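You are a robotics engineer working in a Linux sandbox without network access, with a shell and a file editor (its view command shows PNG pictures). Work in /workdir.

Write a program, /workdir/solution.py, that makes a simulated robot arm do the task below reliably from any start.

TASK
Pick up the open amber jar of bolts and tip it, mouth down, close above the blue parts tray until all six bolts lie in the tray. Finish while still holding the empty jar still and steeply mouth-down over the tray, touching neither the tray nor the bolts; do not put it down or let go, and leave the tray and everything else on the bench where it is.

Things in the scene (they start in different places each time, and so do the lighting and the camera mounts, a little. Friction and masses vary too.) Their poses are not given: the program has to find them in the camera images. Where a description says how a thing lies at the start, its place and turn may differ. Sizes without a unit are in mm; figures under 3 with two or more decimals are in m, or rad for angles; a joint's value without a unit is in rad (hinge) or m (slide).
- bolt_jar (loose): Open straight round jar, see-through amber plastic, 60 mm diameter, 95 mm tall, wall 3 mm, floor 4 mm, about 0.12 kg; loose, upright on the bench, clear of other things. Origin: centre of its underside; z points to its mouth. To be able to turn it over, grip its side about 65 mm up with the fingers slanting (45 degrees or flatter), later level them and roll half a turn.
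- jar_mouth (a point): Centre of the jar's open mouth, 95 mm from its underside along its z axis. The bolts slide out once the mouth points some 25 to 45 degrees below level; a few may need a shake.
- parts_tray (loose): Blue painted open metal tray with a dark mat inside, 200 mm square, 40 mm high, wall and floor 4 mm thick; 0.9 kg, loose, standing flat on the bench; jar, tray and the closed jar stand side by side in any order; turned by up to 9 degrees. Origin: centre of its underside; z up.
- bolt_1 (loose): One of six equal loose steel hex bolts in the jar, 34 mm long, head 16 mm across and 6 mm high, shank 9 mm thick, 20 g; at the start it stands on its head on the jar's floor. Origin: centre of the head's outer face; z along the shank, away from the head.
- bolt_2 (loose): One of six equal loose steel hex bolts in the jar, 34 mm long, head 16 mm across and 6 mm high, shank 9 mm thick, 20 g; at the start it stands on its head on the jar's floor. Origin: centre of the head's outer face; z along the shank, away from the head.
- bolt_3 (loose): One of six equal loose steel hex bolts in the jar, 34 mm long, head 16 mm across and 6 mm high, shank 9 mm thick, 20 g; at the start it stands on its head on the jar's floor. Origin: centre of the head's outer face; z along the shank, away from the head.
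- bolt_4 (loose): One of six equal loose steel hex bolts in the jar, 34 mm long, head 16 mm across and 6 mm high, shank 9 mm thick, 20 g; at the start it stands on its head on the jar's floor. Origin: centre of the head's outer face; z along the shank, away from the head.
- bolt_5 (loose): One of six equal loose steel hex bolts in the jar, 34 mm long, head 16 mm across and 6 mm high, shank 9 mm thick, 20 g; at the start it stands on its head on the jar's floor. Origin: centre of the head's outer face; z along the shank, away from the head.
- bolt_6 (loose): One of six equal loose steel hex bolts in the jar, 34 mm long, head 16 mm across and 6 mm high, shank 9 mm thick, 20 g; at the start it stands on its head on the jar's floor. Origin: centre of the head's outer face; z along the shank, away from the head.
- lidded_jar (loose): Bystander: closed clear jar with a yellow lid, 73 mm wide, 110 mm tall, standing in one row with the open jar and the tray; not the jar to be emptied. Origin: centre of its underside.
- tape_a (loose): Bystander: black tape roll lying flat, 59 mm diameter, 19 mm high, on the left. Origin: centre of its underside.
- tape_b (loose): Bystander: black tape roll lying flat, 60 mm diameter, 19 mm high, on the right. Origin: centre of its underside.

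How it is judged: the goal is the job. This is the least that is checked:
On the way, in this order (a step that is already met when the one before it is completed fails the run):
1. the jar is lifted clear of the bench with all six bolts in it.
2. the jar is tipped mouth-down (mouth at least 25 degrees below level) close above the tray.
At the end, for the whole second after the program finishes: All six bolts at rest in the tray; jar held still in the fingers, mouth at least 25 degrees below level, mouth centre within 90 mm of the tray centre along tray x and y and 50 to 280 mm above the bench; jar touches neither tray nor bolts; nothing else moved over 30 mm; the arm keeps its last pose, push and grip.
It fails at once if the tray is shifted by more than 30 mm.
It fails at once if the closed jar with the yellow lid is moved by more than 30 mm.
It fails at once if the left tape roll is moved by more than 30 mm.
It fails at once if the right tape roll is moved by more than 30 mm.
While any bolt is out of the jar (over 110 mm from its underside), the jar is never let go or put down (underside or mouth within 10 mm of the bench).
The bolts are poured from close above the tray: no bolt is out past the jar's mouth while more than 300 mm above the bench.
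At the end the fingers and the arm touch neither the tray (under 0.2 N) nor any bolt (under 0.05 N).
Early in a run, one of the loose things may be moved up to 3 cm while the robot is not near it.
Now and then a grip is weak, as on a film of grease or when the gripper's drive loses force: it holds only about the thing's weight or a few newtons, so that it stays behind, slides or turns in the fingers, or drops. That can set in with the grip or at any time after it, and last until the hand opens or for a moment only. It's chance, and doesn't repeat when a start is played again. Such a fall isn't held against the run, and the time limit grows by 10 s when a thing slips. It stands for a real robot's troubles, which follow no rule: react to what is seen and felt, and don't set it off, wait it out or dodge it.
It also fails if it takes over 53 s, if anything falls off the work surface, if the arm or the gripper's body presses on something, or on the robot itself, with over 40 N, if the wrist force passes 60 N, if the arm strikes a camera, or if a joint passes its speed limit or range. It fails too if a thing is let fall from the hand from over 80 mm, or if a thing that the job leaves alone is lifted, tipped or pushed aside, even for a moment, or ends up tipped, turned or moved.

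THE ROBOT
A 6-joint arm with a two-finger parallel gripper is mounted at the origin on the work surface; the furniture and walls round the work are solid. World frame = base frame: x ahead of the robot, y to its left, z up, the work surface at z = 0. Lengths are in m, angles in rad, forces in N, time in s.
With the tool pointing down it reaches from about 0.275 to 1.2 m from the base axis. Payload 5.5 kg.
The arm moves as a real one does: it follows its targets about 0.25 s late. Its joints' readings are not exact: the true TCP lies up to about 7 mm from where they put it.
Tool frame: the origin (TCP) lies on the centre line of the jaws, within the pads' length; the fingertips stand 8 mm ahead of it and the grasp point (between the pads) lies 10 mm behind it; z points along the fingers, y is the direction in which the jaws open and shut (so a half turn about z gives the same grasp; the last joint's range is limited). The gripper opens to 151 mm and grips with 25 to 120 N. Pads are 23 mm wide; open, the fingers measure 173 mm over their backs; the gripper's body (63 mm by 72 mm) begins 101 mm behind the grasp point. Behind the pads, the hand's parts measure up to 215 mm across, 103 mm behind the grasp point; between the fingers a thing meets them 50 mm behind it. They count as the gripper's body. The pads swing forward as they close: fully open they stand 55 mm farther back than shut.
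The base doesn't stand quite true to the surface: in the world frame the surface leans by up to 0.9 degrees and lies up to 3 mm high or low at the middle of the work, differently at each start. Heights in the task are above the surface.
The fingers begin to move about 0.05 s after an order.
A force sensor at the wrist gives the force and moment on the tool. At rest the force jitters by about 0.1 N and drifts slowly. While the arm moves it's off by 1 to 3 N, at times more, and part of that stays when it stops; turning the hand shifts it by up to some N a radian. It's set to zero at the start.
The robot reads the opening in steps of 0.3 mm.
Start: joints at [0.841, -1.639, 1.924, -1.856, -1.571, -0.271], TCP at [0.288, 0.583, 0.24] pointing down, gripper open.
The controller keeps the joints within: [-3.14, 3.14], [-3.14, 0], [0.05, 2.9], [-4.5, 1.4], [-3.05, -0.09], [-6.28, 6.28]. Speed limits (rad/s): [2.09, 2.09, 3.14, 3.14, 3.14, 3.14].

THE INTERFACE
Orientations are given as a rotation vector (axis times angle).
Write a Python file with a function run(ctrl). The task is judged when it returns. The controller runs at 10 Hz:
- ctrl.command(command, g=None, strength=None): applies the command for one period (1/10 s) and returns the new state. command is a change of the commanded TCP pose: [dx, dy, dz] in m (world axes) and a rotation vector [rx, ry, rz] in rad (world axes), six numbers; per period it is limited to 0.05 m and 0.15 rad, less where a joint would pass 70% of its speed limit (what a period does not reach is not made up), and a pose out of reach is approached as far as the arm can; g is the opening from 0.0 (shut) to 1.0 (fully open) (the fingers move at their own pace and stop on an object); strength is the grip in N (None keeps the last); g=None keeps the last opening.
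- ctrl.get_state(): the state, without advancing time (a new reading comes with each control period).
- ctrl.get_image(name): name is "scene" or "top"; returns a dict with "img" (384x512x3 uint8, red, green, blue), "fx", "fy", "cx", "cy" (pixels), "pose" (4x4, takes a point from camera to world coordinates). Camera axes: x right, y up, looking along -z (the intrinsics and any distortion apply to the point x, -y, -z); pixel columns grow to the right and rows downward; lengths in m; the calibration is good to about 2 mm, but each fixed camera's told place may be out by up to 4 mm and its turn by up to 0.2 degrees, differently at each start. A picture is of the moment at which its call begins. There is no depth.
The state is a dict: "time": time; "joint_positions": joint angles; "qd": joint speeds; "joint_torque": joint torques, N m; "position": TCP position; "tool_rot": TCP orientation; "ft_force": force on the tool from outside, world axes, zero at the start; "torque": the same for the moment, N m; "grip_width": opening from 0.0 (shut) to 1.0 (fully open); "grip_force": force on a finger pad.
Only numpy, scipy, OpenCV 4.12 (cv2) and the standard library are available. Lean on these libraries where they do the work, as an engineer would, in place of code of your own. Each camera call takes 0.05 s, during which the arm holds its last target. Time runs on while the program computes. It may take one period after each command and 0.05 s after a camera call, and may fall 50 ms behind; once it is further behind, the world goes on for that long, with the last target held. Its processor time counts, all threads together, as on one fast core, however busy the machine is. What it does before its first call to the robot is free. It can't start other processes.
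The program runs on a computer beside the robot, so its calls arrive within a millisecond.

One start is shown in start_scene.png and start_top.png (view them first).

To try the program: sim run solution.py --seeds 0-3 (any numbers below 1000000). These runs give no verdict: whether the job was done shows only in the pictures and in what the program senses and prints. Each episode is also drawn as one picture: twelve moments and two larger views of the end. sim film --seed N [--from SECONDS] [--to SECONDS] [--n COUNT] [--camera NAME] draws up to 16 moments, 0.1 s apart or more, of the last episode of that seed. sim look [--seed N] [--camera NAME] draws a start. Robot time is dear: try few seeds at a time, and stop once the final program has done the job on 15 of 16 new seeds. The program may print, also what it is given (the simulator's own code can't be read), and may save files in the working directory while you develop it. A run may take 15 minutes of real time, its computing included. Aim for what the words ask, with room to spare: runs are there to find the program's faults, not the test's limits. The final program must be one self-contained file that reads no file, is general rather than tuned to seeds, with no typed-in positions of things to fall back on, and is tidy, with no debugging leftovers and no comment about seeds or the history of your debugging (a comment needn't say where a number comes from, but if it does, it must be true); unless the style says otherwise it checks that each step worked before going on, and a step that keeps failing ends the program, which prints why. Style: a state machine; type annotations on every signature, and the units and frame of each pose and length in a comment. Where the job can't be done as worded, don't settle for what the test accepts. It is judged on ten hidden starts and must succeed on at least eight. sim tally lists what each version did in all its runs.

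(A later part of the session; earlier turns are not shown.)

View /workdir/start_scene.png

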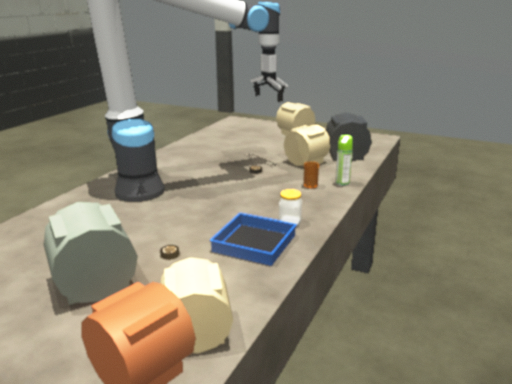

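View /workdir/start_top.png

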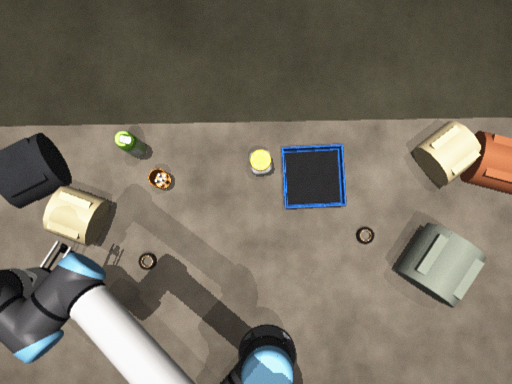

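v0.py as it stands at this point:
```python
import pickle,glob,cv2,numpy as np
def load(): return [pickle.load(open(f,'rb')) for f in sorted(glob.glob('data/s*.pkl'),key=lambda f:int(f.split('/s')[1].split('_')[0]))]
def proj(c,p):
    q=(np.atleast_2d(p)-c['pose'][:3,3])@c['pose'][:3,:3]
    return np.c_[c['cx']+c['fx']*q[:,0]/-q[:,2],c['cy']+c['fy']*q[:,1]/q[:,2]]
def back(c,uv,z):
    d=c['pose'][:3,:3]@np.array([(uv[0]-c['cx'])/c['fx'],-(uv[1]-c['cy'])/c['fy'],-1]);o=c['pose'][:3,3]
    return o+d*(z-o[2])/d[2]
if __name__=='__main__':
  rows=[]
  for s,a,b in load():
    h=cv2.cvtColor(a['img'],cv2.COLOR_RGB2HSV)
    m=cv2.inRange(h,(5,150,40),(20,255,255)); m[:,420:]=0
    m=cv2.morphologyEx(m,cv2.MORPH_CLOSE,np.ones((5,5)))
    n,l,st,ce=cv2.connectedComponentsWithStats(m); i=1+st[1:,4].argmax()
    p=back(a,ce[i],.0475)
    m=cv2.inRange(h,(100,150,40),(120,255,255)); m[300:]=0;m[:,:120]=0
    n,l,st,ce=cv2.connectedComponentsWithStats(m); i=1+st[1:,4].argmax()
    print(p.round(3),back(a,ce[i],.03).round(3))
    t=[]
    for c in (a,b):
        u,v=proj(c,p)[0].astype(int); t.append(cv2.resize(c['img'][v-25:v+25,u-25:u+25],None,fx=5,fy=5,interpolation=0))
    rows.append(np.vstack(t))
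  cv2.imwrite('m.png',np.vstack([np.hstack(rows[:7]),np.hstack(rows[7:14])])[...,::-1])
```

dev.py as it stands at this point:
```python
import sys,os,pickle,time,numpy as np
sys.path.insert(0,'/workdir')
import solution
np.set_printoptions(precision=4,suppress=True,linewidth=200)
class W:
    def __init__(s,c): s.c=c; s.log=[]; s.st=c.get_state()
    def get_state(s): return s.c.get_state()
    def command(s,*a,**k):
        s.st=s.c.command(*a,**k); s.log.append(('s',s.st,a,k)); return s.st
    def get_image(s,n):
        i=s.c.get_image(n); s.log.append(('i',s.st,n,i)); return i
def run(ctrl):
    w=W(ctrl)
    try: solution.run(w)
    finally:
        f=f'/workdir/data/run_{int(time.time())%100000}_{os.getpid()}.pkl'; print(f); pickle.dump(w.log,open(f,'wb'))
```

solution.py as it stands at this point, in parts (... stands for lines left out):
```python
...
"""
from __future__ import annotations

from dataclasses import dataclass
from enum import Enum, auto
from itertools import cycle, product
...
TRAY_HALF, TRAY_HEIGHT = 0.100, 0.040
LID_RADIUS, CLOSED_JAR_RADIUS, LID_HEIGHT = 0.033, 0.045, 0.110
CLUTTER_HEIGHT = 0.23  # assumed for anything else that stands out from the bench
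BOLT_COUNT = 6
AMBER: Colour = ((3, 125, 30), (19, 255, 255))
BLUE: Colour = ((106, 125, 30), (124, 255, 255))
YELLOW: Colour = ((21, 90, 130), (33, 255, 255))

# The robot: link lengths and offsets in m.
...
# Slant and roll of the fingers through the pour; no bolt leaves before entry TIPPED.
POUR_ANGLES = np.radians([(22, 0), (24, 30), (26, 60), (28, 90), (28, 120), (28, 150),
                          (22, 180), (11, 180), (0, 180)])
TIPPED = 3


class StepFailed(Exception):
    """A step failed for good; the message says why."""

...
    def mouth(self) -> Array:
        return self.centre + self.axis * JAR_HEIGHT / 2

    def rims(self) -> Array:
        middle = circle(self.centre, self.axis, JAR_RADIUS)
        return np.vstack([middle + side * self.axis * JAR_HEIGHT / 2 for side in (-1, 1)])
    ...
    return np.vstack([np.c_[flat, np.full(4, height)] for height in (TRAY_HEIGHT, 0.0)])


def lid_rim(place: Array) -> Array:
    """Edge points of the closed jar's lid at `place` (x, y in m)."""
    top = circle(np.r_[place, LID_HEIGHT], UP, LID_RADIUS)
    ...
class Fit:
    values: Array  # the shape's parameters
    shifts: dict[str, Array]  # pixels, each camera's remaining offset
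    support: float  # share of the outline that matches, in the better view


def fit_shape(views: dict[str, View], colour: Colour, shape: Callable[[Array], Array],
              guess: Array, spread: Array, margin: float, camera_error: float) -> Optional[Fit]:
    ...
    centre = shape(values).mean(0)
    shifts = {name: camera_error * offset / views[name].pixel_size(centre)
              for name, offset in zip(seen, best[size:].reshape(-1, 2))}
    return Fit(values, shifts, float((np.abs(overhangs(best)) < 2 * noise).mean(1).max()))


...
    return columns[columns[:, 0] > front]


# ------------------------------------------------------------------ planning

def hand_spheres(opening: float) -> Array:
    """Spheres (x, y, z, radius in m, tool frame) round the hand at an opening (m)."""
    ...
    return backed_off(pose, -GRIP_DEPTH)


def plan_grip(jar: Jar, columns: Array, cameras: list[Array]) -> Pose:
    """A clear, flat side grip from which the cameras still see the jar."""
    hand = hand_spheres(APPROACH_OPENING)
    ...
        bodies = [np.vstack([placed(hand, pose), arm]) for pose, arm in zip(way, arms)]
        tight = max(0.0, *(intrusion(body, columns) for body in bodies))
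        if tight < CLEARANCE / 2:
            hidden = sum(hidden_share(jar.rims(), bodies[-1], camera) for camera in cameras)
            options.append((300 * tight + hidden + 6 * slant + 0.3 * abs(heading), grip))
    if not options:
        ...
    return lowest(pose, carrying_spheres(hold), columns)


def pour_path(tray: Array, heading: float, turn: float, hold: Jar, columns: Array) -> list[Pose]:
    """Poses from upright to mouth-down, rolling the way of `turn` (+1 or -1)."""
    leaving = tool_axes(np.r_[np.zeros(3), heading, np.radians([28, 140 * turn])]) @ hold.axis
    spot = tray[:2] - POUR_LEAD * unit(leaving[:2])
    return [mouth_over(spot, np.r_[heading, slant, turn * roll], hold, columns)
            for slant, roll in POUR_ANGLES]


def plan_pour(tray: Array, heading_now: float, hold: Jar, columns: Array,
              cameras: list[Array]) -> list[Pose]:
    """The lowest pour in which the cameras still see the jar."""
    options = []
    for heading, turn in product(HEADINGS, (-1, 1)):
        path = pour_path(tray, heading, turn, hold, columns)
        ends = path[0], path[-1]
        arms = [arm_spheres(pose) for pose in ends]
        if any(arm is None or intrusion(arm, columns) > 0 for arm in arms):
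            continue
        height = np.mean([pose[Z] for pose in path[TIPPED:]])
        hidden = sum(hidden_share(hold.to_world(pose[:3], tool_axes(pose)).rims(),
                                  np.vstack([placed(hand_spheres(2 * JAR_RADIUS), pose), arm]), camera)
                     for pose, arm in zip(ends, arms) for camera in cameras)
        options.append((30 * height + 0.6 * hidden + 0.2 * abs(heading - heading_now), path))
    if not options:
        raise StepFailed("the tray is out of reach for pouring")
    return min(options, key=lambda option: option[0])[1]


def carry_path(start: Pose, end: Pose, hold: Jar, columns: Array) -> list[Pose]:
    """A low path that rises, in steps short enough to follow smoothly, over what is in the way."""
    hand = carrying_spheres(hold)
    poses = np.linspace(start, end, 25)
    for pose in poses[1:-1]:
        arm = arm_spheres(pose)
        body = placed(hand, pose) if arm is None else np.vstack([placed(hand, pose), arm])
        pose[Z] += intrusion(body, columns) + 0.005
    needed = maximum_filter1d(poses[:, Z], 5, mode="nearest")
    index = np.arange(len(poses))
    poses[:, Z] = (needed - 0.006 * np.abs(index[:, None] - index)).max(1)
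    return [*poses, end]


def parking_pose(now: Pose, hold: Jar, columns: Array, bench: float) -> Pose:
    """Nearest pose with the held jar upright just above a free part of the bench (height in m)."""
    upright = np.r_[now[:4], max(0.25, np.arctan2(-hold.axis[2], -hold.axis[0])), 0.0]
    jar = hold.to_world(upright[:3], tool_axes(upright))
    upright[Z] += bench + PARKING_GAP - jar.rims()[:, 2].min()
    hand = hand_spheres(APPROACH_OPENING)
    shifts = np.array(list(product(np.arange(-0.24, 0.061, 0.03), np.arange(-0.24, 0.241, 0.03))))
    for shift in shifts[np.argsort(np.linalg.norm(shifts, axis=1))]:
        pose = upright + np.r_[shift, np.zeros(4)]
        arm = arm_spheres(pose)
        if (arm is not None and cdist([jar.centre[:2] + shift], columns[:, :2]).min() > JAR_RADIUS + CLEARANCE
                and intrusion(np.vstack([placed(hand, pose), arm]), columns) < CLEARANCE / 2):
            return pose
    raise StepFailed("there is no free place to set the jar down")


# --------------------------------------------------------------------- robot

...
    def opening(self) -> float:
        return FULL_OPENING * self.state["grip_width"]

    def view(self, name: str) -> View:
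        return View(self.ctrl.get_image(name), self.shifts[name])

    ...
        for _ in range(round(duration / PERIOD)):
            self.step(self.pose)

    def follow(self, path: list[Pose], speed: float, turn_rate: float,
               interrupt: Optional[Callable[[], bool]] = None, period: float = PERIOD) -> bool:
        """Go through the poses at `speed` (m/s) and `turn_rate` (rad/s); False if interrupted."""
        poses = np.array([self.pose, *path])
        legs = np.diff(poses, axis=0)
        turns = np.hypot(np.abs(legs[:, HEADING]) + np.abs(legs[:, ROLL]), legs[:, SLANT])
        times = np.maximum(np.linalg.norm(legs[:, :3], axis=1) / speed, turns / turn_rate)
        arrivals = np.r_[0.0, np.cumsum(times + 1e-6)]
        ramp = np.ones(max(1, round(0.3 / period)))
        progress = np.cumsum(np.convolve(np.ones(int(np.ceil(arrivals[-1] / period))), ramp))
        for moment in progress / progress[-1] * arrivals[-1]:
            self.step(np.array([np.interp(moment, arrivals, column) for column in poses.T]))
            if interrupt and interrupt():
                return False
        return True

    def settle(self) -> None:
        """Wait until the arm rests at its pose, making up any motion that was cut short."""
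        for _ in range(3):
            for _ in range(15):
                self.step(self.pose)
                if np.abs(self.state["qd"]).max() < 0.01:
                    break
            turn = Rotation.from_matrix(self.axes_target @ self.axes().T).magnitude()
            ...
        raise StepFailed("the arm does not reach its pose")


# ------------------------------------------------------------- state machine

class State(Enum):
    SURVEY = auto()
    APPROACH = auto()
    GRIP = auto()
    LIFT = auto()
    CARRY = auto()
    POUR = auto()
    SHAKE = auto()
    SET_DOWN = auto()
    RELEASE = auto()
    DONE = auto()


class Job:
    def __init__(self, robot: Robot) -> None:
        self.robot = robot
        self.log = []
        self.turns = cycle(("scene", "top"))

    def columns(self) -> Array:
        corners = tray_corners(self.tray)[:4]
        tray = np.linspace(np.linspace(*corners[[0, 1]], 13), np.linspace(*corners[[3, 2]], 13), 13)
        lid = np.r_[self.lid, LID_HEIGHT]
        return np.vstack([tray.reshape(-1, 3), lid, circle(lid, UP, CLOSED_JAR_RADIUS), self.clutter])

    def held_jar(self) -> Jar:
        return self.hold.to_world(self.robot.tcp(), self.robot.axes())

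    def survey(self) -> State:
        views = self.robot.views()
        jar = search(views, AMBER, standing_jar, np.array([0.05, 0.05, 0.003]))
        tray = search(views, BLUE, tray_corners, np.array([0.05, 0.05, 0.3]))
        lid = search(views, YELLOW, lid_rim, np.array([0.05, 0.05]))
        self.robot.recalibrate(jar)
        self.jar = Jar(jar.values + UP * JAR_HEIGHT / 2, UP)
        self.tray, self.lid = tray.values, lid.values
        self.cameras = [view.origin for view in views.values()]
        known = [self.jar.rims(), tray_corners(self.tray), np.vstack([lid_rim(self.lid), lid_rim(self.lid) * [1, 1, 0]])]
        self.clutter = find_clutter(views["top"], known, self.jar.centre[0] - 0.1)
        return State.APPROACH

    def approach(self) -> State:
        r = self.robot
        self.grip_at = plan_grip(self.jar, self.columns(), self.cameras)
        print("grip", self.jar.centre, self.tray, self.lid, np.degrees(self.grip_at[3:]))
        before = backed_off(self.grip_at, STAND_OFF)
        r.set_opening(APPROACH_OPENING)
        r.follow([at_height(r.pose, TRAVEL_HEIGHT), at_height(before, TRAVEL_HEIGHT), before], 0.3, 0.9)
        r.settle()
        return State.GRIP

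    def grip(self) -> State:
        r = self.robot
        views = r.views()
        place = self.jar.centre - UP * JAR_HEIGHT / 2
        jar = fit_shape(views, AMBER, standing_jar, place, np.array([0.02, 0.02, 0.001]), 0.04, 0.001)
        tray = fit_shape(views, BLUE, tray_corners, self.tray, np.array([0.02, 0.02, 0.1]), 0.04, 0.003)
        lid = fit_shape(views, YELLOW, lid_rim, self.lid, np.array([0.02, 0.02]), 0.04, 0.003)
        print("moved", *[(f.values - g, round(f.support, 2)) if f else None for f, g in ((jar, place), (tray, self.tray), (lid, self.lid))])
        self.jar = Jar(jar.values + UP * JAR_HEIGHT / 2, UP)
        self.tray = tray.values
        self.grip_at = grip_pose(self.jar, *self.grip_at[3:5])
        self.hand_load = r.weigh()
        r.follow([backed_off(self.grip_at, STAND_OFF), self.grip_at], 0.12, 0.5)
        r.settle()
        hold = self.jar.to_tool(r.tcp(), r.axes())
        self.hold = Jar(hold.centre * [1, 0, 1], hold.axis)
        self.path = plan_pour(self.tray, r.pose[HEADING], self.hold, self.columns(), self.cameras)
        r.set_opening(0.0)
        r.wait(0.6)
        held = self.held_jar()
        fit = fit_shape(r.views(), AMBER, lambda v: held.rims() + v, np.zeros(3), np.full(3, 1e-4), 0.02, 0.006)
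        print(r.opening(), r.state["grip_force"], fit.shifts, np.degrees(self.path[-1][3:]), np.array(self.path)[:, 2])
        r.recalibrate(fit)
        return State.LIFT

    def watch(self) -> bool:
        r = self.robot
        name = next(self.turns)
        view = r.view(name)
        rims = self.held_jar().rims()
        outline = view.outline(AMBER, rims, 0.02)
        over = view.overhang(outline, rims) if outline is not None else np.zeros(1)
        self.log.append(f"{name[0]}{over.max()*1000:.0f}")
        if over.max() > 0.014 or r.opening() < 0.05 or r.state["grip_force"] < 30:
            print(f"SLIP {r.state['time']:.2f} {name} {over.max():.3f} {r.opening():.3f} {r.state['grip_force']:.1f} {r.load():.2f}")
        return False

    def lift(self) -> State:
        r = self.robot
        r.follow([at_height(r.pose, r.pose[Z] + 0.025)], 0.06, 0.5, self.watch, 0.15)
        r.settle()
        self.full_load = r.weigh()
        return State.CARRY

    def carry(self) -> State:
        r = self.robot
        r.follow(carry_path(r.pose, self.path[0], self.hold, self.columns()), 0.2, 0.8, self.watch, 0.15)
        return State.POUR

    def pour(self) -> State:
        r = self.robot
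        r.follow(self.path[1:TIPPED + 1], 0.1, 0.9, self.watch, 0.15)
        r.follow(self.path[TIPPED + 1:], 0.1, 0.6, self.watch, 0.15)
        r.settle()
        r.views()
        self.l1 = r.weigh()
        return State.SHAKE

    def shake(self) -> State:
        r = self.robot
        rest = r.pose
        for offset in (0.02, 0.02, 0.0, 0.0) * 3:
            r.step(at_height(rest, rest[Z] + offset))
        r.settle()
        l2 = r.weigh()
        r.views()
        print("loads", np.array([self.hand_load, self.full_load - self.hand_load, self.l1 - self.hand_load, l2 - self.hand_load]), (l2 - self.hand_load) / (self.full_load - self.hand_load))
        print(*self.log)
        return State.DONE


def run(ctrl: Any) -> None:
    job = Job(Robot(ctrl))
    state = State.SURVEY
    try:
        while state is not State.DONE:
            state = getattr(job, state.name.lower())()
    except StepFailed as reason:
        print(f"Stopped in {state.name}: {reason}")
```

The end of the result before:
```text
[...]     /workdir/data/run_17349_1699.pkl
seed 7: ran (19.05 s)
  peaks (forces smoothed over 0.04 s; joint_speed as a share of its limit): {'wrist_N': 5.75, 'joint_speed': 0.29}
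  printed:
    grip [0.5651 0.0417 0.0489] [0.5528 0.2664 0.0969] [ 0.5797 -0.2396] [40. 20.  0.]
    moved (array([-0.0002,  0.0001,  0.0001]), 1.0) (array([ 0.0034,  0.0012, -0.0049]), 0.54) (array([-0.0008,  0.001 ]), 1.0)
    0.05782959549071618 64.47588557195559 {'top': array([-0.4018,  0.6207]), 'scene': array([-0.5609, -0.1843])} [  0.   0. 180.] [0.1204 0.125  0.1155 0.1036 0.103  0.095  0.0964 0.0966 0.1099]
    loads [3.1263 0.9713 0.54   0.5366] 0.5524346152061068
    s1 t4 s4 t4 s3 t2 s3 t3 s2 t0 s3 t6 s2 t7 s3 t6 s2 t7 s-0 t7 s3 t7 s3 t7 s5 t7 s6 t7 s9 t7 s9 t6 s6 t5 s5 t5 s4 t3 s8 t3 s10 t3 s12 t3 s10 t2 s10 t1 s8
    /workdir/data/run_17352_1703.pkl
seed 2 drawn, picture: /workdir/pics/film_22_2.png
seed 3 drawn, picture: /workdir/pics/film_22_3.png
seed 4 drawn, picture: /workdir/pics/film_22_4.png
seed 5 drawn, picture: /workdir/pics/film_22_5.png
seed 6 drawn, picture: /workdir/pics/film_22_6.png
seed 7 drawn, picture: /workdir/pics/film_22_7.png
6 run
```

```bash
cd /workdir; cat > z2.py <<'E'
import sys,pickle,cv2,numpy as np,solution as S
from v0 import proj
t=[]
for arg in sys.argv[1:]:
  f,*ts=arg.split(':'); L=pickle.load(open(f,'rb'))
  for q in ts:
    I=[e for e in L if e[0]=='i' and e[2][0]==q[0]]; _,s,nm,c=min(I,key=lambda e:abs(e[1]['time']-float(q[1:])))
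    u,v=proj(c,s['position'])[0].astype(int); p=cv2.copyMakeBorder(c['img'],60,60,60,60,0)
    im=cv2.resize(p[v:v+120,u:u+120],None,fx=3,fy=3,interpolation=cv2.INTER_CUBIC); cv2.circle(im,(181,181),2,(255,0,0),-1)
    for b in S.View(c,np.zeros(2)).blobs(S.AMBER): cv2.polylines(im,[((b-[u-60,v-60])*3+1).astype(np.int32)],True,(0,255,0))
    cv2.putText(im,f"{f[-8:-4]} {s['time']:.1f}",(3,16),0,.6,(0,255,0),2); t.append(im)
while len(t)%5: t.append(t[0]*0)
cv2.imwrite('m.png',np.vstack([np.hstack(t[i:i+5]) for i in range(0,len(t),5)])[...,::-1])
E
python3 z2.py data/run_17215_1670.pkl:s9.5:s9.8:t8.5:t14.1:s14.1:t18:t30:s30 data/run_17298_1665.pkl:s9.2:t30:s30 data/run_17176_1667.pkl:t30:s30 data/run_17193_1669.pkl:t30:s30 data/run_17349_1699.pkl:t30:s30 data/run_17352_1703.pkl:t30:s30
```

View /workdir/m.png

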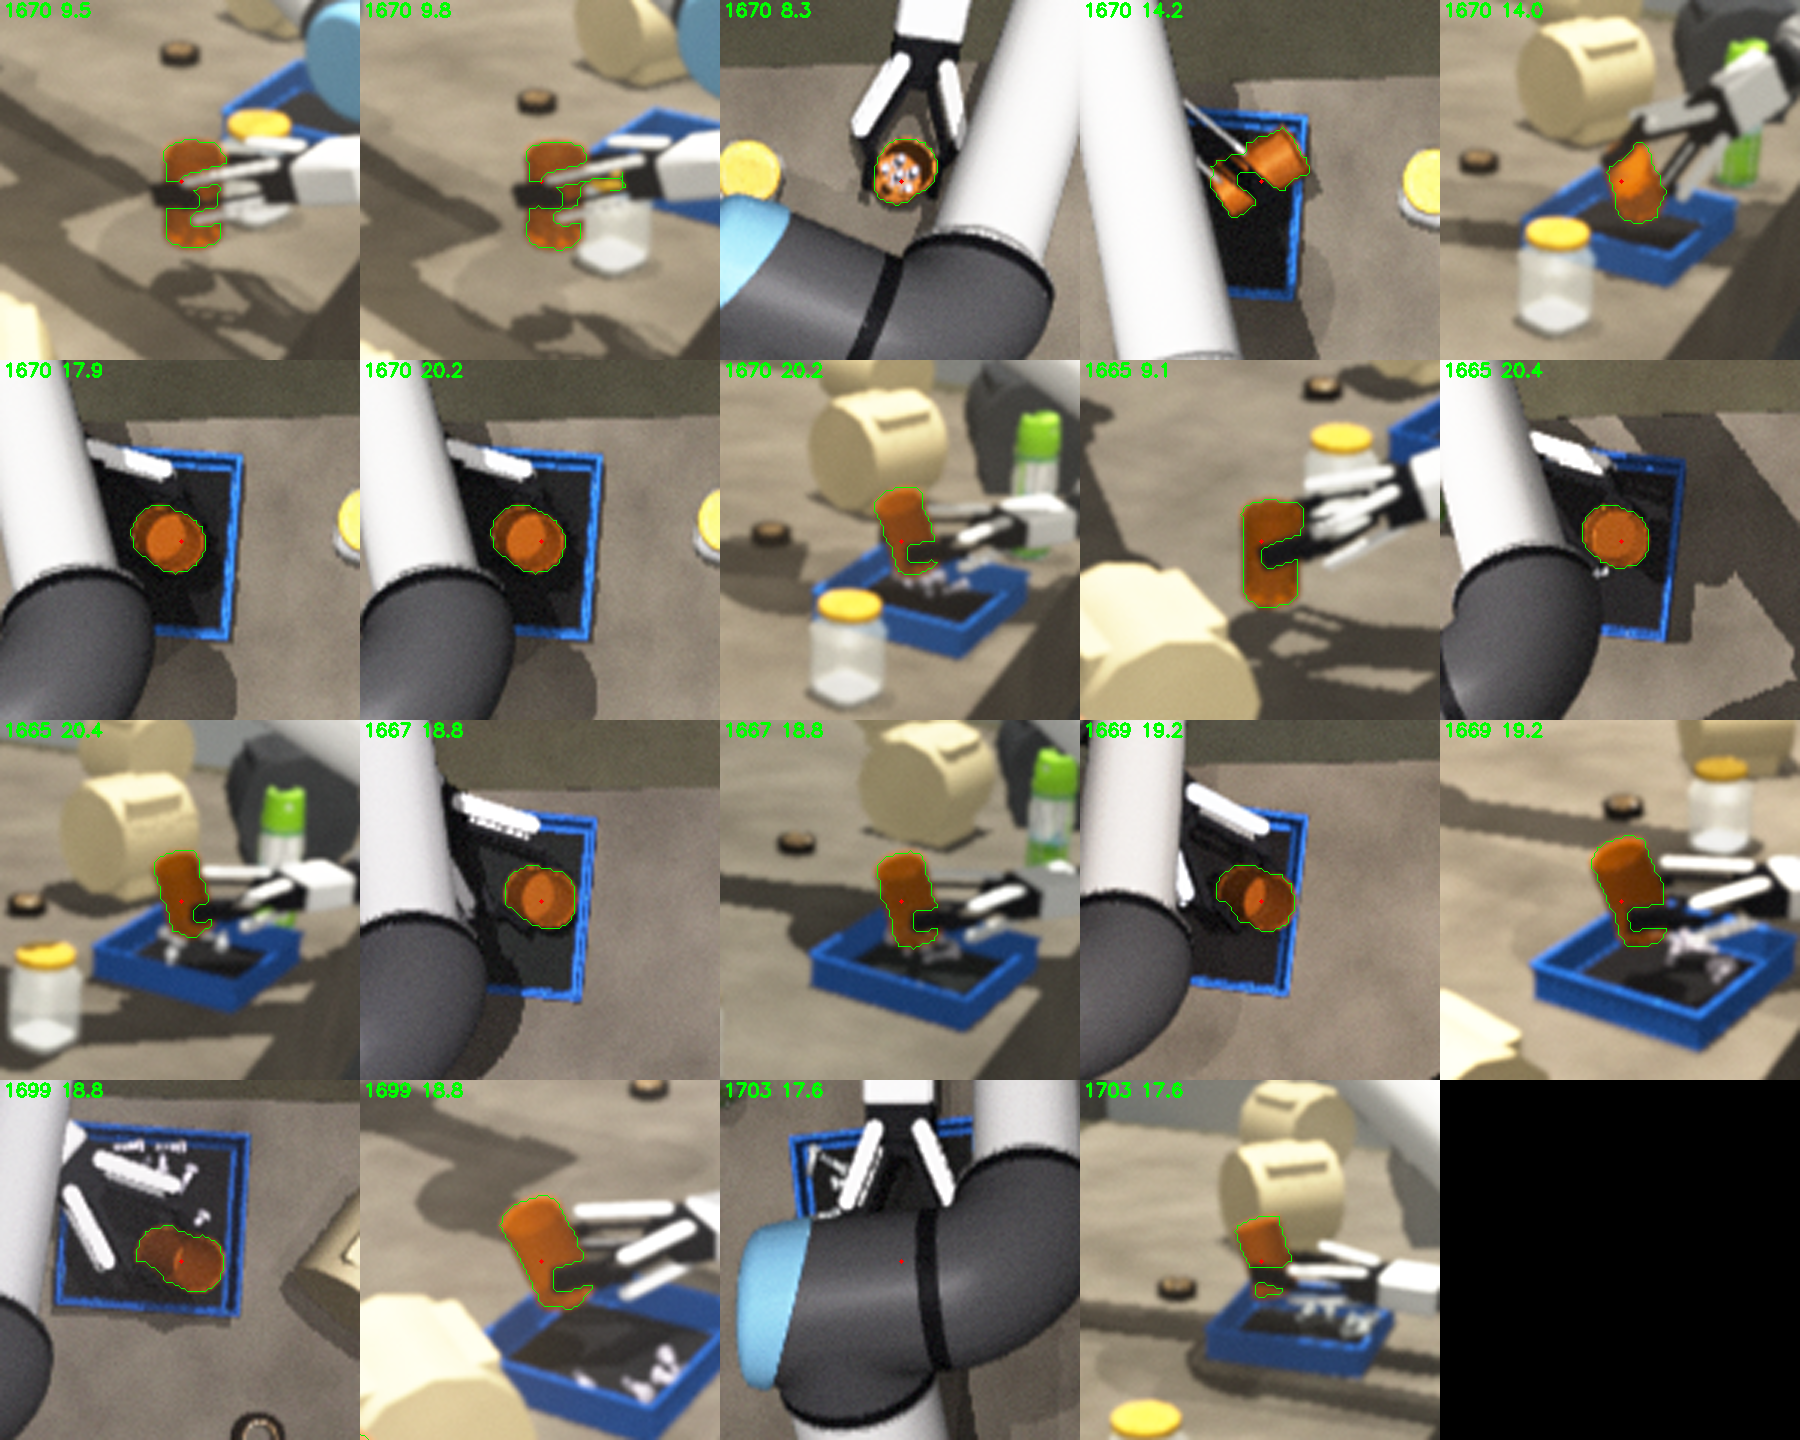

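```bash
cd /workdir; python3 - <<'E'
s=open('solution.py').read()
s=s.replace("(19, 255, 255))\nBLUE","(17, 255, 255))\nBLUE")
s=s.replace("BOLT_COUNT = 6\n","BOLT_COUNT = 6\nBOLT_AREA = 3.5e-4  # m^2 that a lying bolt covers\nBOLT_LOAD = 0.075  # N m that a bolt in the held jar adds at the wrist\n")
s=s.replace("TIPPED = 3","""TIPPED = 3
USUAL_SLANT = np.radians(20)  # of the grip that POUR_ANGLES suit
MAX_GRIPS, MAX_SHAKES, MAX_VISITS = 4, 3, 10
TIME_LIMIT, REGRIP_TIME = 53.0, 28.0  # s for the job, and to set down, grip again and pour""")
s=s.replace('''    def rims(self)''','''    def slant(self) -> float:
        """For a hold: the fingers' slant (rad) at which the jar is upright."""
        return float(np.arctan2(-self.axis[2], -self.axis[0]))

    def slipped(self, change: Array) -> Jar:
        """For a hold: slid along tool x and z (m) and turned between the pads (rad)."""
        pivot = np.array([0.0, 0.0, -GRIP_DEPTH])
        turn = cv2.Rodrigues(np.array([0.0, change[2], 0.0]))[0]
        return Jar(pivot + turn @ (self.centre - pivot) + [change[0], 0.0, change[1]], turn @ self.axis)

    def rims(self)''',1)
s=s.replace('''def lid_rim(''','''def tray_grid(place: Array, half: float, count: int) -> Array:
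    """A square grid of points, `half` (m) to each side, on the floor of the tray at `place`."""
    steps = np.array(list(product(np.linspace(-half, half, count), repeat=2)))
    return np.r_[place[:2], 0.004] + Rotation.from_euler("z", place[2]).apply(np.c_[steps, 0 * steps[:, 0]])


def lid_rim(''')
s=s.replace('''    support: float  # share of the outline that matches, in the better view
''','''    support: float  # share of the outline that matches, in the better view
    cost: float
''')
s=s.replace('''    return Fit(values, shifts, float((np.abs(overhangs(best)) < 2 * noise).mean(1).max()))''','''    support = float((np.abs(overhangs(best)) < 2.5 * noise).mean(1).max())
    return Fit(values, shifts, support, float((residuals(best, noise) ** 2).sum()))''')
s=s.replace('''# ------------------------------------------------------------------ planning
''','''def count_bolts(top: View, tray: Array, robot: Array) -> int:
    """Bolts seen on the tray's floor, by area, outside the `robot` spheres (m, world)."""
    floor = top.region(tray_grid(tray, TRAY_HALF - 0.004, 2), 0.0)
    for pixel, sphere in zip(top.project(robot[:, :3]), robot):
        radius = (sphere[3] + 0.008) / top.pixel_size(sphere[:3])
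        cv2.circle(floor, np.round(pixel).astype(int), round(radius), 0, -1)
    if not floor.any():
        return 0
    whiteness = top.rgb.min(axis=2).astype(np.float32)
    mat = np.median(whiteness[floor > 0])
    peak = cv2.dilate(whiteness, np.ones((5, 5)))
    steel = (floor > 0) & (whiteness > np.maximum(mat + 30, (peak + mat) / 2)) & (top.hsv[..., 1] < 90)
    areas = cv2.connectedComponentsWithStats(steel.astype(np.uint8))[2][1:, cv2.CC_STAT_AREA]
    shares = areas * top.pixel_size(np.r_[tray[:2], 0.0]) ** 2 / BOLT_AREA
    print(np.round(shares, 2))
    return int(np.floor(shares + 0.6).sum())


# ------------------------------------------------------------------ planning
''')
a=s.index('def pour_path'); b=s.index('def carry_path')
s=s[:a]+'''def pour_path(tray: Array, heading: float, turn: float, hold: Jar, columns: Array) -> list[Pose]:
    """Poses from upright to mouth-down, rolling the way of `turn` (+1 or -1)."""
    slants, rolls = POUR_ANGLES.T
    slants = np.clip(slants + np.cos(rolls) * (hold.slant() - USUAL_SLANT), -0.2, np.pi / 2)
    angles = np.c_[np.full(len(rolls), heading), slants, turn * rolls]
    leaving = tool_axes(np.r_[np.zeros(3), angles[TIPPED + 2]]) @ hold.axis
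    spot = tray[:2] - POUR_LEAD * unit(leaving[:2])
    return [mouth_over(spot, row, hold, columns) for row in angles]


def robot_spheres(pose: Pose, columns: Array) -> Optional[Array]:
    """World spheres (m) round the arm and the gripping hand; None if the arm can't be there."""
    arm = arm_spheres(pose)
    if arm is None or intrusion(arm, columns) > 0:
        return None
    return np.vstack([placed(hand_spheres(2 * JAR_RADIUS), pose), arm])


def plan_pour(tray: Array, heading_now: float, hold: Jar, columns: Array,
              cameras: dict[str, Array]) -> list[Pose]:
    """The lowest pour in which the cameras still see the jar and where the bolts land."""
    floor = tray_grid(tray, 0.085, 7)
    options = []
    for heading, turn in product(HEADINGS, (-1, 1)):
        path = pour_path(tray, heading, turn, hold, columns)
        bodies = [robot_spheres(pose, columns) for pose in (path[0], path[-1])]
        if any(body is None for body in bodies):
            continue
        first, last = (hold.to_world(pose[:3], tool_axes(pose)) for pose in (path[0], path[-1]))
        landing = floor[(floor - last.mouth())[:, :2] @ unit(tray[:2] - last.mouth()[:2]) > POUR_LEAD]
        hidden = sum(hidden_share(jar.rims(), body, camera)
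                     for jar, body in zip((first, last), bodies) for camera in cameras.values())
        cost = (30 * np.mean([pose[Z] for pose in path[TIPPED:]]) + 0.4 * hidden
                + hidden_share(landing, bodies[-1], cameras["top"]) + 0.2 * abs(heading - heading_now))
        options.append((cost, path))
    if not options:
        raise StepFailed("the tray is out of reach for pouring")
    return min(options, key=lambda option: option[0])[1]


def viewing_pose(poured: Pose, tray: Array, reach: float, hold: Jar, columns: Array, top: Array) -> Pose:
    """A mouth-down pose, up to `reach` (m) off the tray's middle, that uncovers the tray's floor."""
    floor = tray_grid(tray, 0.085, 7)
    run_on = unit(tray[:2] - hold.to_world(poured[:3], tool_axes(poured)).mouth()[:2])
    landing = floor[(floor[:, :2] - tray[:2]) @ run_on > -0.02]
    options = [(np.inf, poured)]
    for spot, swing in product(tray_grid(tray, reach, 3), np.radians([-20, 0, 20])):
        pose = mouth_over(spot[:2], poured[3:] + [swing, 0.0, 0.0], hold, columns)
        pose[Z] += 0.01
        body = robot_spheres(pose, columns)
        if body is not None:
            body = np.vstack([body, (*hold.to_world(pose[:3], tool_axes(pose)).centre, 0.04)])
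            hidden = hidden_share(floor, body, top) + 2 * hidden_share(landing, body, top)
            options.append((hidden + np.linalg.norm(pose[:3] - poured[:3]) + 0.1 * abs(swing), pose))
    return min(options, key=lambda option: option[0])[1]


'''+s[b:]
s=s.replace("cameras: list[Array]) -> Pose","cameras: dict[str, Array]) -> Pose").replace("bodies[-1], camera) for camera in cameras)","bodies[-1], camera) for camera in cameras.values())")
s=s.replace("max(0.25, np.arctan2(-hold.axis[2], -hold.axis[0]))","np.clip(hold.slant(), 0.2, np.pi / 2)")
a=s.index('    def follow('); b=s.index('    def settle(')
s=s[:a]+'''    def follow(self, path: list[Pose], speed: float, turn_rate: float,
               stop: Optional[Callable[[], bool]] = None, period: float = PERIOD) -> bool:
        """Go through the poses at `speed` (m/s) and `turn_rate` (rad/s); False if stopped.

        `stop` is asked after each command; `period` (s) is how long both take together.
        """
        poses = np.array([self.pose, *path])
        legs = np.diff(poses, axis=0)
        turns = np.hypot(np.abs(legs[:, HEADING]) + np.abs(legs[:, ROLL]), legs[:, SLANT])
        times = np.maximum(np.linalg.norm(legs[:, :3], axis=1) / speed, turns / turn_rate)
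        arrivals = np.r_[0.0, np.cumsum(times + 1e-6)]
        ramp = np.ones(round(0.3 / period))
        progress = np.cumsum(np.convolve(np.ones(int(np.ceil(arrivals[-1] / period))), ramp))
        for moment in progress / progress[-1] * arrivals[-1]:
            self.step(np.array([np.interp(moment, arrivals, column) for column in poses.T]))
            if stop and stop():
                return False
        return True

'''+s[b:]
s=s.replace('''    def view(self''','''    def pushed(self) -> bool:
        return bool(np.linalg.norm(self.state["ft_force"]) > 15.0)

    def on_jar(self) -> bool:
        return abs(self.opening() - 2 * JAR_RADIUS) < 0.010

    def firm(self) -> bool:
        return self.on_jar() and self.state["grip_force"] > GRIP_FORCE / 4

    def view(self''',1)
s=s.replace("if np.abs(self.state[\"qd\"]).max() < 0.01:","if np.abs(self.state[\"qd\"]).max() < 0.015:")
s=s[:s.index('# ------------------------------------------------------------- state machine')]+'''# ------------------------------------------------------------- state machine

class State(Enum):
    SURVEY = auto()
    APPROACH = auto()
    DESCEND = auto()
    GRIP = auto()
    LIFT = auto()
    CARRY = auto()
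    POUR = auto()
    COUNT = auto()
    SHAKE = auto()
    FINISH = auto()
    CHECK_HOLD = auto()
    SET_DOWN = auto()
    RELEASE = auto()
    DONE = auto()


class Job:
    """One method per state; each returns the next state."""

    jar: Jar  # world, where it last stood
    tray: Array  # x, y (m, world), yaw (rad)
    lid: Array  # x, y (m, world) of the closed jar
    clutter: Array  # columns x, y, height (m, world)
    cameras: dict[str, Array]  # m, world
    grip_at: Pose
    hold: Jar  # tool frame
    checked_axes: Array  # the tool's axes when the hold was last seen to be right
    hand_load: float  # N m, empty hand
    full_load: float  # N m, with the jar and all bolts
    path: list[Pose]  # of the pour

    def __init__(self, robot: Robot) -> None:
        self.robot = robot
        self.camera_turns = cycle(("scene", "top"))
        self.visits: Counter[State] = Counter()
        self.pouring = False  # bolts may be out, so the jar must stay in the hand
        self.bolts_seen = 0

    # What is known of the scene.

    def columns(self) -> Array:
        """Everything to keep clear of, as columns (x, y, height in m, world)."""
        tray = tray_grid(self.tray, TRAY_HALF, 13)
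        tray[:, 2] = TRAY_HEIGHT
        lid = np.r_[self.lid, LID_HEIGHT]
        return np.vstack([tray, lid, circle(lid, UP, CLOSED_JAR_RADIUS), self.clutter])

    def held_jar(self) -> Jar:
        return self.hold.to_world(self.robot.tcp(), self.robot.axes())

    def neighbours_moved(self, views: dict[str, View]) -> bool:
        """Look again at the tray and the closed jar; True if one has been moved."""
        tray = fit_shape(views, BLUE, tray_corners, self.tray, np.array([0.02, 0.02, 0.1]), 0.04, 0.003)
        lid = fit_shape(views, YELLOW, lid_rim, self.lid, np.array([0.02, 0.02]), 0.04, 0.003)
        moved = False
        for name, fit, place in (("tray", tray, self.tray), ("closed jar", lid, self.lid)):
            if fit and fit.support > 0.4 and np.linalg.norm(fit.values[:2] - place[:2]) > 0.010:
                print(f"The {name} has moved by {np.linalg.norm(fit.values[:2] - place[:2]):.3f} m.")
                place[:] = fit.values
                moved = True
        return moved

    def scene_moved(self) -> bool:
        """Look again at the standing jar and its neighbours; True if one has been moved."""
        views = self.robot.views()
        place = self.jar.centre - UP * JAR_HEIGHT / 2
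        fit = fit_shape(views, AMBER, standing_jar, place, np.array([0.02, 0.02, 0.001]), 0.04, 0.001)
        distance = 0.0
        if fit and fit.support > 0.5:
            self.jar = Jar(fit.values + UP * JAR_HEIGHT / 2, UP)
            distance = np.linalg.norm(fit.values - place)
        if distance > 0.008:
            print(f"The jar has moved by {distance:.3f} m.")
        return self.neighbours_moved(views) or distance > 0.008

    # Keeping an eye on the jar in the hand.

    def slip_limit(self) -> float:
        """Apparent shift (m) of the held jar that counts as a slip; errors grow as the hand turns."""
        return 0.008 + 0.004 * Rotation.from_matrix(self.robot.axes() @ self.checked_axes.T).magnitude()

    def slipping(self) -> bool:
        """Feel the grip and take one picture; True if the jar seems to have left its hold."""
        view = self.robot.view(next(self.camera_turns))
        rims = self.held_jar().rims()
        outline = view.outline(AMBER, rims, 0.01)
        astray = outline is not None and view.overhang(outline, rims).max() > self.slip_limit()
        return astray or not self.robot.on_jar() or not (self.pouring or self.robot.firm())

    def move_watching(self, path: list[Pose], speed: float, turn_rate: float) -> bool:
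        return self.robot.follow(path, speed, turn_rate, self.slipping, PERIOD + CAMERA_TIME)

    def align_cameras(self, views: dict[str, View]) -> None:
        """Shift the cameras so that they see the jar where the hold puts it."""
        rims = self.held_jar().rims()
        fit = fit_shape(views, AMBER, lambda _: rims, np.zeros(0), np.zeros(0), 0.015, 0.005)
        if fit:
            self.robot.recalibrate(fit)
        self.checked_axes = self.robot.axes()

    def hold_changed(self, views: dict[str, View]) -> bool:
        """Measure how the jar sits in the resting hand; True if it has slipped."""
        tcp, axes = self.robot.tcp(), self.robot.axes()

        def shape(change: Array) -> Array:
            return self.hold.slipped(change).to_world(tcp, axes).rims()

        def attempt(turn: float) -> Optional[Fit]:
            return fit_shape(views, AMBER, shape, np.array([0.0, 0.0, turn]),
                             np.array([0.015, 0.008, 0.3]), 0.03, 0.003)

        fit = attempt(0.0)
        if fit and (fit.support < 0.7 or abs(fit.values[2]) > 0.2):
            fits = [fit, *map(attempt, (-1.1, -0.6, 0.6))]
            fit = min((f for f in fits if f), key=lambda f: f.cost + 10 * abs(f.values[2]))
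        print("hold", self.robot.state["time"], fit, self.slip_limit())
        if fit and (np.linalg.norm(fit.values[:2]) > self.slip_limit() or abs(fit.values[2]) > 0.15):
            print(f"The jar has slid {np.linalg.norm(fit.values[:2]):.3f} m and turned {fit.values[2]:.2f} rad.")
            self.hold = self.hold.slipped(fit.values)
            self.checked_axes = axes
            return True
        self.align_cameras(views)
        return False

    # The states.

    def survey(self) -> State:
        views = self.robot.views()
        jar = search(views, AMBER, standing_jar, np.array([0.05, 0.05, 0.003]))
        tray = search(views, BLUE, tray_corners, np.array([0.05, 0.05, 0.3]))
        lid = search(views, YELLOW, lid_rim, np.array([0.05, 0.05]))
        if not (jar and tray and lid):
            print(f"Found the jar: {bool(jar)}, the tray: {bool(tray)}, the closed jar: {bool(lid)}.")
            self.robot.wait(0.3)
            return State.SURVEY
        self.robot.recalibrate(jar)
        self.jar = Jar(jar.values + UP * JAR_HEIGHT / 2, UP)
        self.tray, self.lid = tray.values, lid.values
        self.cameras = {name: view.origin for name, view in views.items()}
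        closed_jar = np.vstack([lid_rim(self.lid), circle(np.r_[self.lid, 0.0], UP, CLOSED_JAR_RADIUS)])
        known = [self.jar.rims(), tray_corners(self.tray), closed_jar]
        self.clutter = find_clutter(views["top"], known, min(self.jar.centre[0], self.tray[0]) - 0.12)
        return State.APPROACH

    def approach(self) -> State:
        robot = self.robot
        self.grip_at = plan_grip(self.jar, self.columns(), self.cameras)
        above = at_height(backed_off(self.grip_at, STAND_OFF), TRAVEL_HEIGHT)
        robot.set_opening(APPROACH_OPENING)
        if not robot.follow([at_height(robot.pose, TRAVEL_HEIGHT), above], 0.3, 0.9, robot.pushed):
            raise StepFailed("the hand met something on its way")
        return State.DESCEND

    def descend(self) -> State:
        robot = self.robot
        if self.scene_moved():
            return State.APPROACH
        if not robot.follow([backed_off(self.grip_at, STAND_OFF)], 0.25, 0.9, robot.pushed):
            return State.APPROACH
        robot.settle()
        return State.GRIP

    def grip(self) -> State:
        robot = self.robot
        if self.scene_moved():
            return State.APPROACH
        self.grip_at = grip_pose(self.jar, self.grip_at[HEADING], self.grip_at[SLANT])
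        self.hand_load = robot.weigh()
        if not robot.follow([backed_off(self.grip_at, STAND_OFF), self.grip_at], 0.12, 0.5, robot.pushed):
            print("The hand met something on its way to the jar.")
            return State.RELEASE
        robot.settle()
        robot.set_opening(0.0)
        robot.wait(0.6)
        if not robot.firm():
            print("The fingers have no firm hold of the jar.")
            return State.RELEASE
        hold = self.jar.to_tool(robot.tcp(), robot.axes())
        self.hold = Jar(hold.centre * [1, 0, 1], unit(hold.axis * [1, 0, 1]))
        self.align_cameras(robot.views())
        return State.LIFT

    def lift(self) -> State:
        robot = self.robot
        self.move_watching([at_height(robot.pose, robot.pose[Z] + 0.025)], 0.06, 0.5)
        robot.settle()
        self.full_load = robot.weigh()
        views = robot.views()
        lifted = self.full_load - self.hand_load > BOLT_COUNT * BOLT_LOAD
        if not robot.on_jar():
            return State.RELEASE
        if self.hold_changed(views) or not lifted or not robot.firm():
            print("The jar did not come up firmly with the hand.")
            return State.SET_DOWN
        self.neighbours_moved(views)
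        return State.CARRY

    def carry(self) -> State:
        robot = self.robot
        self.path = plan_pour(self.tray, robot.pose[HEADING], self.hold, self.columns(), self.cameras)
        if not self.move_watching(carry_path(robot.pose, self.path[0], self.hold, self.columns()), 0.2, 0.8):
            return State.CHECK_HOLD
        robot.settle()
        views = robot.views()
        if self.hold_changed(views):
            return self.after_slip()
        return State.CARRY if self.neighbours_moved(views) else State.POUR

    def pour(self) -> State:
        robot = self.robot
        if not self.pouring and not self.move_watching(self.path[1:TIPPED + 1], 0.1, 0.9):
            return State.CHECK_HOLD
        self.pouring = True
        ahead = [pose for pose in self.path if abs(pose[ROLL]) >= abs(robot.pose[ROLL]) - 1e-6]
        if not self.move_watching(ahead, 0.1, 0.6):
            return State.CHECK_HOLD
        robot.settle()
        return State.COUNT

    def count(self) -> State:
        """Weigh what has left the jar, then move aside and count the bolts in the tray."""
        robot = self.robot
        poured = (self.full_load - robot.weigh()) / BOLT_LOAD
        shakes = self.visits[State.SHAKE]
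        if poured > BOLT_COUNT - 1.5:
            columns = self.columns()
            reach = 0.065 if shakes == 0 else 0.14
            aside = viewing_pose(self.path[-1], self.tray, reach, self.hold, columns, self.cameras["top"])
            if not self.move_watching(carry_path(robot.pose, aside, self.hold, columns), 0.15, 0.7):
                return State.CHECK_HOLD
            robot.settle()
        body = np.vstack([placed(hand_spheres(2 * JAR_RADIUS), robot.pose), arm_spheres(robot.pose)])
        self.bolts_seen = count_bolts(robot.view("top"), self.tray, body)
        print(f"The jar is lighter by {poured:.1f} nominal bolts; {self.bolts_seen} are seen in the tray.")
        out_of_time = robot.state["time"] > TIME_LIMIT - 12.0
        if self.bolts_seen >= BOLT_COUNT or shakes >= MAX_SHAKES or out_of_time:
            return State.FINISH
        return State.SHAKE

    def shake(self) -> State:
        robot = self.robot
        rest = self.path[-1]
        if not self.move_watching(carry_path(robot.pose, rest, self.hold, self.columns()), 0.15, 0.7):
            return State.CHECK_HOLD
        for rise in (0.025, 0.025, 0.0, 0.0) * 3:
            if robot.firm():
                robot.step(at_height(rest, rest[Z] + rise))
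        robot.settle()
        return State.COUNT

    def finish(self) -> State:
        robot = self.robot
        columns = self.columns()
        end = mouth_over(self.tray[:2], self.path[-1][3:], self.hold, columns)
        end[Z] += 0.015
        if not self.move_watching(carry_path(robot.pose, end, self.hold, columns), 0.15, 0.7):
            return State.CHECK_HOLD
        robot.settle()
        if not robot.on_jar() or self.hold_changed(robot.views()):
            return self.after_slip()
        if self.bolts_seen < BOLT_COUNT:
            raise StepFailed(f"only {self.bolts_seen} bolts can be made out in the tray after shaking")
        print(f"Done: the mouth points {np.degrees(np.arcsin(-self.held_jar().axis[2])):.0f} degrees down.")
        return State.DONE

    def check_hold(self) -> State:
        """Stop and find out whether the jar has really slipped."""
        robot = self.robot
        robot.settle()
        if not robot.on_jar() or self.hold_changed(robot.views()) or not (self.pouring or robot.firm()):
            return self.after_slip()
        return State.POUR if self.pouring else State.CARRY

    def after_slip(self) -> State:
        """Grip anew while all bolts are in the jar; otherwise go on with the jar as it sits."""
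        robot = self.robot
        if not robot.on_jar():
            print("The jar has dropped out of the hand.")
            return State.RELEASE
        if self.pouring and self.full_load - robot.weigh() > 1.2 * BOLT_LOAD:
            heading, turn = self.path[-1][HEADING], np.sign(self.path[-1][ROLL])
            self.path = pour_path(self.tray, heading, turn, self.hold, self.columns())
            if (tool_axes(self.path[-1]) @ self.hold.axis)[2] > -0.5:
                raise StepFailed("the jar has turned too far in the fingers and may not be put down now")
            return State.POUR
        self.pouring = False
        return State.SET_DOWN

    def set_down(self) -> State:
        robot = self.robot
        bench = self.jar.centre[2] - JAR_HEIGHT / 2
        for _ in range(3):
            if self.held_jar().rims()[:, 2].min() < bench + 0.004:
                return State.RELEASE
            columns = self.columns()
            park = parking_pose(robot.pose, self.hold, columns, bench)
            nearby = np.linalg.norm(park[:2] - robot.pose[:2]) < 0.005
            robot.follow([park] if nearby else carry_path(robot.pose, park, self.hold, columns),
                         0.15, 0.9, lambda: robot.pushed() or not robot.on_jar())
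            robot.settle()
            if not robot.on_jar():
                return State.RELEASE
            if not self.hold_changed(robot.views()):
                break
        robot.set_opening(0.0, force=25.0)
        robot.follow([at_height(robot.pose, robot.pose[Z] - 2 * PARKING_GAP)], 0.012, 0.5,
                     lambda: robot.load() < (self.hand_load + self.full_load) / 2)
        robot.step(at_height(robot.pose, robot.tcp()[2]))
        return State.RELEASE

    def release(self) -> State:
        """Open, back away and find the jar again."""
        robot = self.robot
        last = self.held_jar() if self.visits[State.LIFT] else self.jar
        robot.set_opening(APPROACH_OPENING)
        robot.wait(0.4)
        back = backed_off(robot.pose, STAND_OFF)
        robot.follow([lowest_or_higher(back, hand_spheres(APPROACH_OPENING), self.columns())], 0.15, 0.5)
        robot.settle()
        if self.visits[State.GRIP] >= MAX_GRIPS:
            raise StepFailed("the grip keeps failing")
        place = np.r_[last.centre[:2], self.jar.centre[2] - JAR_HEIGHT / 2]
        fit = fit_shape(robot.views(), AMBER, standing_jar, place, np.array([0.05, 0.05, 0.003]), 0.12, 0.003)
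        print(fit)
        if not fit or fit.support < 0.7 or self.pouring:
            raise StepFailed("the jar no longer stands upright")
        self.jar = Jar(fit.values + UP * JAR_HEIGHT / 2, UP)
        return State.APPROACH


def run(ctrl: Any) -> None:
    job = Job(Robot(ctrl))
    state = State.SURVEY
    try:
        while state is not State.DONE:
            print(f"{job.robot.state['time']:5.1f} s  {state.name}")
            job.visits[state] += 1
            if job.visits[state] > MAX_VISITS:
                raise StepFailed("this step keeps failing")
            state = getattr(job, state.name.lower())()
    except StepFailed as reason:
        print(f"Stopped in {state.name}: {reason}.")
'''
s=s.replace("from dataclasses","from collections import Counter\nfrom dataclasses")
s=s.replace("robot.follow([lowest_or_higher(back, hand_spheres(APPROACH_OPENING), self.columns())], 0.15, 0.5)","back[Z] = max(back[Z], lowest(back, hand_spheres(APPROACH_OPENING), self.columns())[Z])\n        robot.follow([back], 0.15, 0.5)")
open('solution.py','w').write(s)
E
sed -i 's/for o in//' dev.py; cat > r.sh <<'E'
sim run ${2:-dev.py} --seeds $1 | sed 's/array//g; s/peaks (forces.*limit)//' | awk '/ s  [A-Z_]+$/{printf "%s %s; ",$1,$3; next}{print}' | cut -c1-400
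E
sh r.sh 8-11
```

```text
seed 8: ran (9.33 s, 0.23 s of it while the program computed)
  : {'wrist_N': 2.03, 'joint_speed': 0.18}
  printed:
0.0 SURVEY; 0.0 APPROACH; 3.2 DESCEND;     The closed jar has moved by 0.027 m.
3.2 APPROACH; 3.8 DESCEND;     The closed jar has moved by 0.027 m.
3.8 APPROACH; 4.3 DESCEND;     The closed jar has moved by 0.027 m.
4.3 APPROACH; 4.8 DESCEND;     The closed jar has moved by 0.027 m.
4.8 APPROACH; 5.3 DESCEND;     The closed jar has moved by 0.113 m.
5.3 APPROACH; 5.8 DESCEND;     The closed jar has moved by 0.098 m.
5.8 APPROACH; 6.3 DESCEND;     The closed jar has moved by 0.015 m.
6.3 APPROACH; 6.8 DESCEND;     The closed jar has moved by 0.120 m.
6.8 APPROACH; 7.3 DESCEND;     The closed jar has moved by 0.104 m.
7.3 APPROACH; 7.9 DESCEND;     The closed jar has moved by 0.085 m.
7.9 APPROACH;     Stopped in APPROACH: this step keeps failing.
    /workdir/data/run_17745_1819.pkl
seed 9: stopped at 35.87 s: the program stopped with an error, or used up its computing time (35.87 s, 0.12 s of it while the program computed)
  : {'wrist_N': 6.18, 'joint_speed': 0.3}
  printed:
    Traceback (most recent call last):
      File "/workdir/dev.py", line 16, in run
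        f=f'/workdir/data/run_{int(time.time())%100000}_{os.getpid()}.pkl'; print(f); pickle.dump(w.log,open(f,'wb'))
                                                                                      ~~~~~~~~~~~^^^^^^^^^^^^^^^^^^^^
    OSError: [Errno 27] File too large
0.0 SURVEY; 0.0 APPROACH; 2.4 DESCEND; 4.2 GRIP; 6.7 LIFT;     hold 8.0 Fit(values=([-0.0003, -0.    , -0.029 ]), shifts={'top': ([-0.0533, -0.1449]), 'scene': ([-0.0607,  0.3431])}, support=1.0, cost=38.505052262000476) 0.008001397010894052
8.0 CARRY;     hold 10.6167 Fit(values=([-0.0051, -0.0002, -0.024 ]), shifts={'top': ([-1.0615, -0.2255]), 'scene': ([0.6028, 0.5125])}, support=0.875, cost=63.08632210462561) 0.012883007719030917
10.6 POUR; 16.7 COUNT;     [2.31 0.77 0.84 0.03 0.07]
    The jar is lighter by 5.7 nominal bolts; 4 are seen in the tray.
18.3 SHAKE; 20.7 COUNT;     [0.17 2.01 0.77 0.8  0.84]
    The jar is lighter by 5.5 nominal bolts; 5 are seen in the tray.
22.9 SHAKE; 26.0 COUNT;     [0.17 2.04 0.77 0.8  0.84]
    The jar is lighter by 5.6 nominal bolts; 5 are seen in the tray.
28.2 SHAKE; 31.4 COUNT;     [2.21 0.77 0.8  0.87]
    The jar is lighter by 5.7 nominal bolts; 5 are seen in the tray.
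33.6 FINISH;     hold 35.7667 Fit(values=([-0.0024, -0.0005, -0.0237]), shifts={'top': ([0.432 , 0.0663]), 'scene': ([ 0.2268, -0.0501])}, support=0.9166666666666666, cost=59.728247109057136) 0.02056574611012993
    Stopped in FINISH: only 5 bolts can be made out in the tray after shaking.
    /workdir/data/run_18269_1818.pkl
seed 10: ran (22.35 s, 0.25 s of it while the program computed)
  : {'wrist_N': 5.82, 'joint_speed': 0.28}
  printed:
0.0 SURVEY; 0.0 APPROACH; 2.9 DESCEND; 4.7 GRIP; 7.2 LIFT;     hold 8.4667 Fit(values=([-0.0016, -0.0006,  0.0059]), shifts={'top': ([-0.0555,  0.1224]), 'scene': ([0.2049, 0.1925])}, support=1.0, cost=17.295457816493602) 0.008001478943856069
8.5 CARRY;     hold 10.4417 Fit(values=([0.0031, 0.0014, 0.0001]), shifts={'top': ([ 0.2291, -0.2966]), 'scene': ([0.1026, 0.2786])}, support=1.0, cost=26.72655862524702) 0.009393751536840154
10.4 POUR; 16.5 COUNT;     [0.77 3.43 0.81 0.07 0.1  0.03 0.2  0.17 0.37]
    The jar is lighter by 6.1 nominal bolts; 6 are seen in the tray.
19.4 FINISH;     hold 20.8917 Fit(values=([-0.0105, -0.002 , -0.0181]), shifts={'top': ([ 0.2975, -0.5965]), 'scene': ([-0.2006, -0.0699])}, support=1.0, cost=31.31127191517109) 0.020563214928897906
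    Done: the mouth points 70 degrees down.
    /workdir/data/run_17842_1817.pkl
seed 11: stopped at 38.97 s: the program stopped with an error, or used up its computing time (38.97 s, 0.17 s of it while the program computed)
  : {'wrist_N': 6.49, 'joint_speed': 0.3}
  printed:
    Traceback (most recent call last):
      File "/workdir/dev.py", line 16, in run
        f=f'/workdir/data/run_{int(time.time())%100000}_{os.getpid()}.pkl'; print(f); pickle.dump(w.log,open(f,'wb'))
                                                                                      ~~~~~~~~~~~^^^^^^^^^^^^^^^^^^^^
    OSError: [Errno 27] File too large
0.0 SURVEY; 0.0 APPROACH; 3.3 DESCEND; 5.1 GRIP; 7.6 LIFT;     hold 8.9 Fit(values=([-0.0013,  0.0002,  0.003 ]), shifts={'top': ([-0.1273,  0.0411]), 'scene': ([0.05  , 0.2677])}, support=1.0, cost=24.102777089958344) 0.008001463972088537
8.9 CARRY;     hold 10.9667 Fit(values=([-0.0022,  0.0007, -0.0187]), shifts={'top': ([-0.8206,  0.1222]), 'scene': ([-0.1826,  0.9966])}, support=1.0, cost=72.60156979022483) 0.008707938342353332
    The closed jar has moved by 0.027 m.
11.0 CARRY;     hold 11.5667 Fit(values=([-0.0029,  0.0006, -0.0227]), shifts={'top': ([-0.2262, -0.2138]), 'scene': ([0.0012, 0.9558])}, support=1.0, cost=69.23080483674327) 0.00800414514172043
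11.6 POUR; 17.7 COUNT;     [0.16 0.06 0.62 0.75 0.91 0.84 0.81 0.03 0.03 0.03 0.03 0.03 0.1 ]
    The jar is lighter by 5.6 nominal bolts; 5 are seen in the tray.
20.4 SHAKE; 24.0 COUNT;     [0.68 0.06 0.62 0.1  0.39 0.88 0.81 0.81 0.03]
    The jar is lighter by 5.5 nominal bolts; 5 are seen in the tray.
26.3 SHAKE; 29.5 COUNT;     [0.68 0.06 0.62 0.13 0.39 0.88 0.81 0.81 0.03]
    The jar is lighter by 5.5 nominal bolts; 5 are seen in the tray.
31.8 SHAKE; 34.9 COUNT;     [0.65 0.06 0.62 0.13 0.39 0.91 0.84 0.81 0.03]
    The jar is lighter by 5.5 nominal bolts; 5 are seen in the tray.
37.2 FINISH;     hold 38.8667 Fit(values=([-0.0005, -0.0022, -0.0185]), shifts={'top': ([-0.0264,  0.6002]), 'scene': ([ 0.2971, -0.0481])}, support=1.0, cost=31.3492998369218) 0.020566260894006795
    Stopped in FINISH: only 5 bolts can be made out in the tray after shaking.
    /workdir/data/run_18186_1822.pkl
seed 8 drawn, picture: /workdir/pics/film_26_8.png
seed 9 drawn, picture: /workdir/pics/film_26_9.png
seed 10 drawn, picture: /workdir/pics/film_26_10.png
seed 11 drawn, picture: /workdir/pics/film_26_11.png
4 run
```

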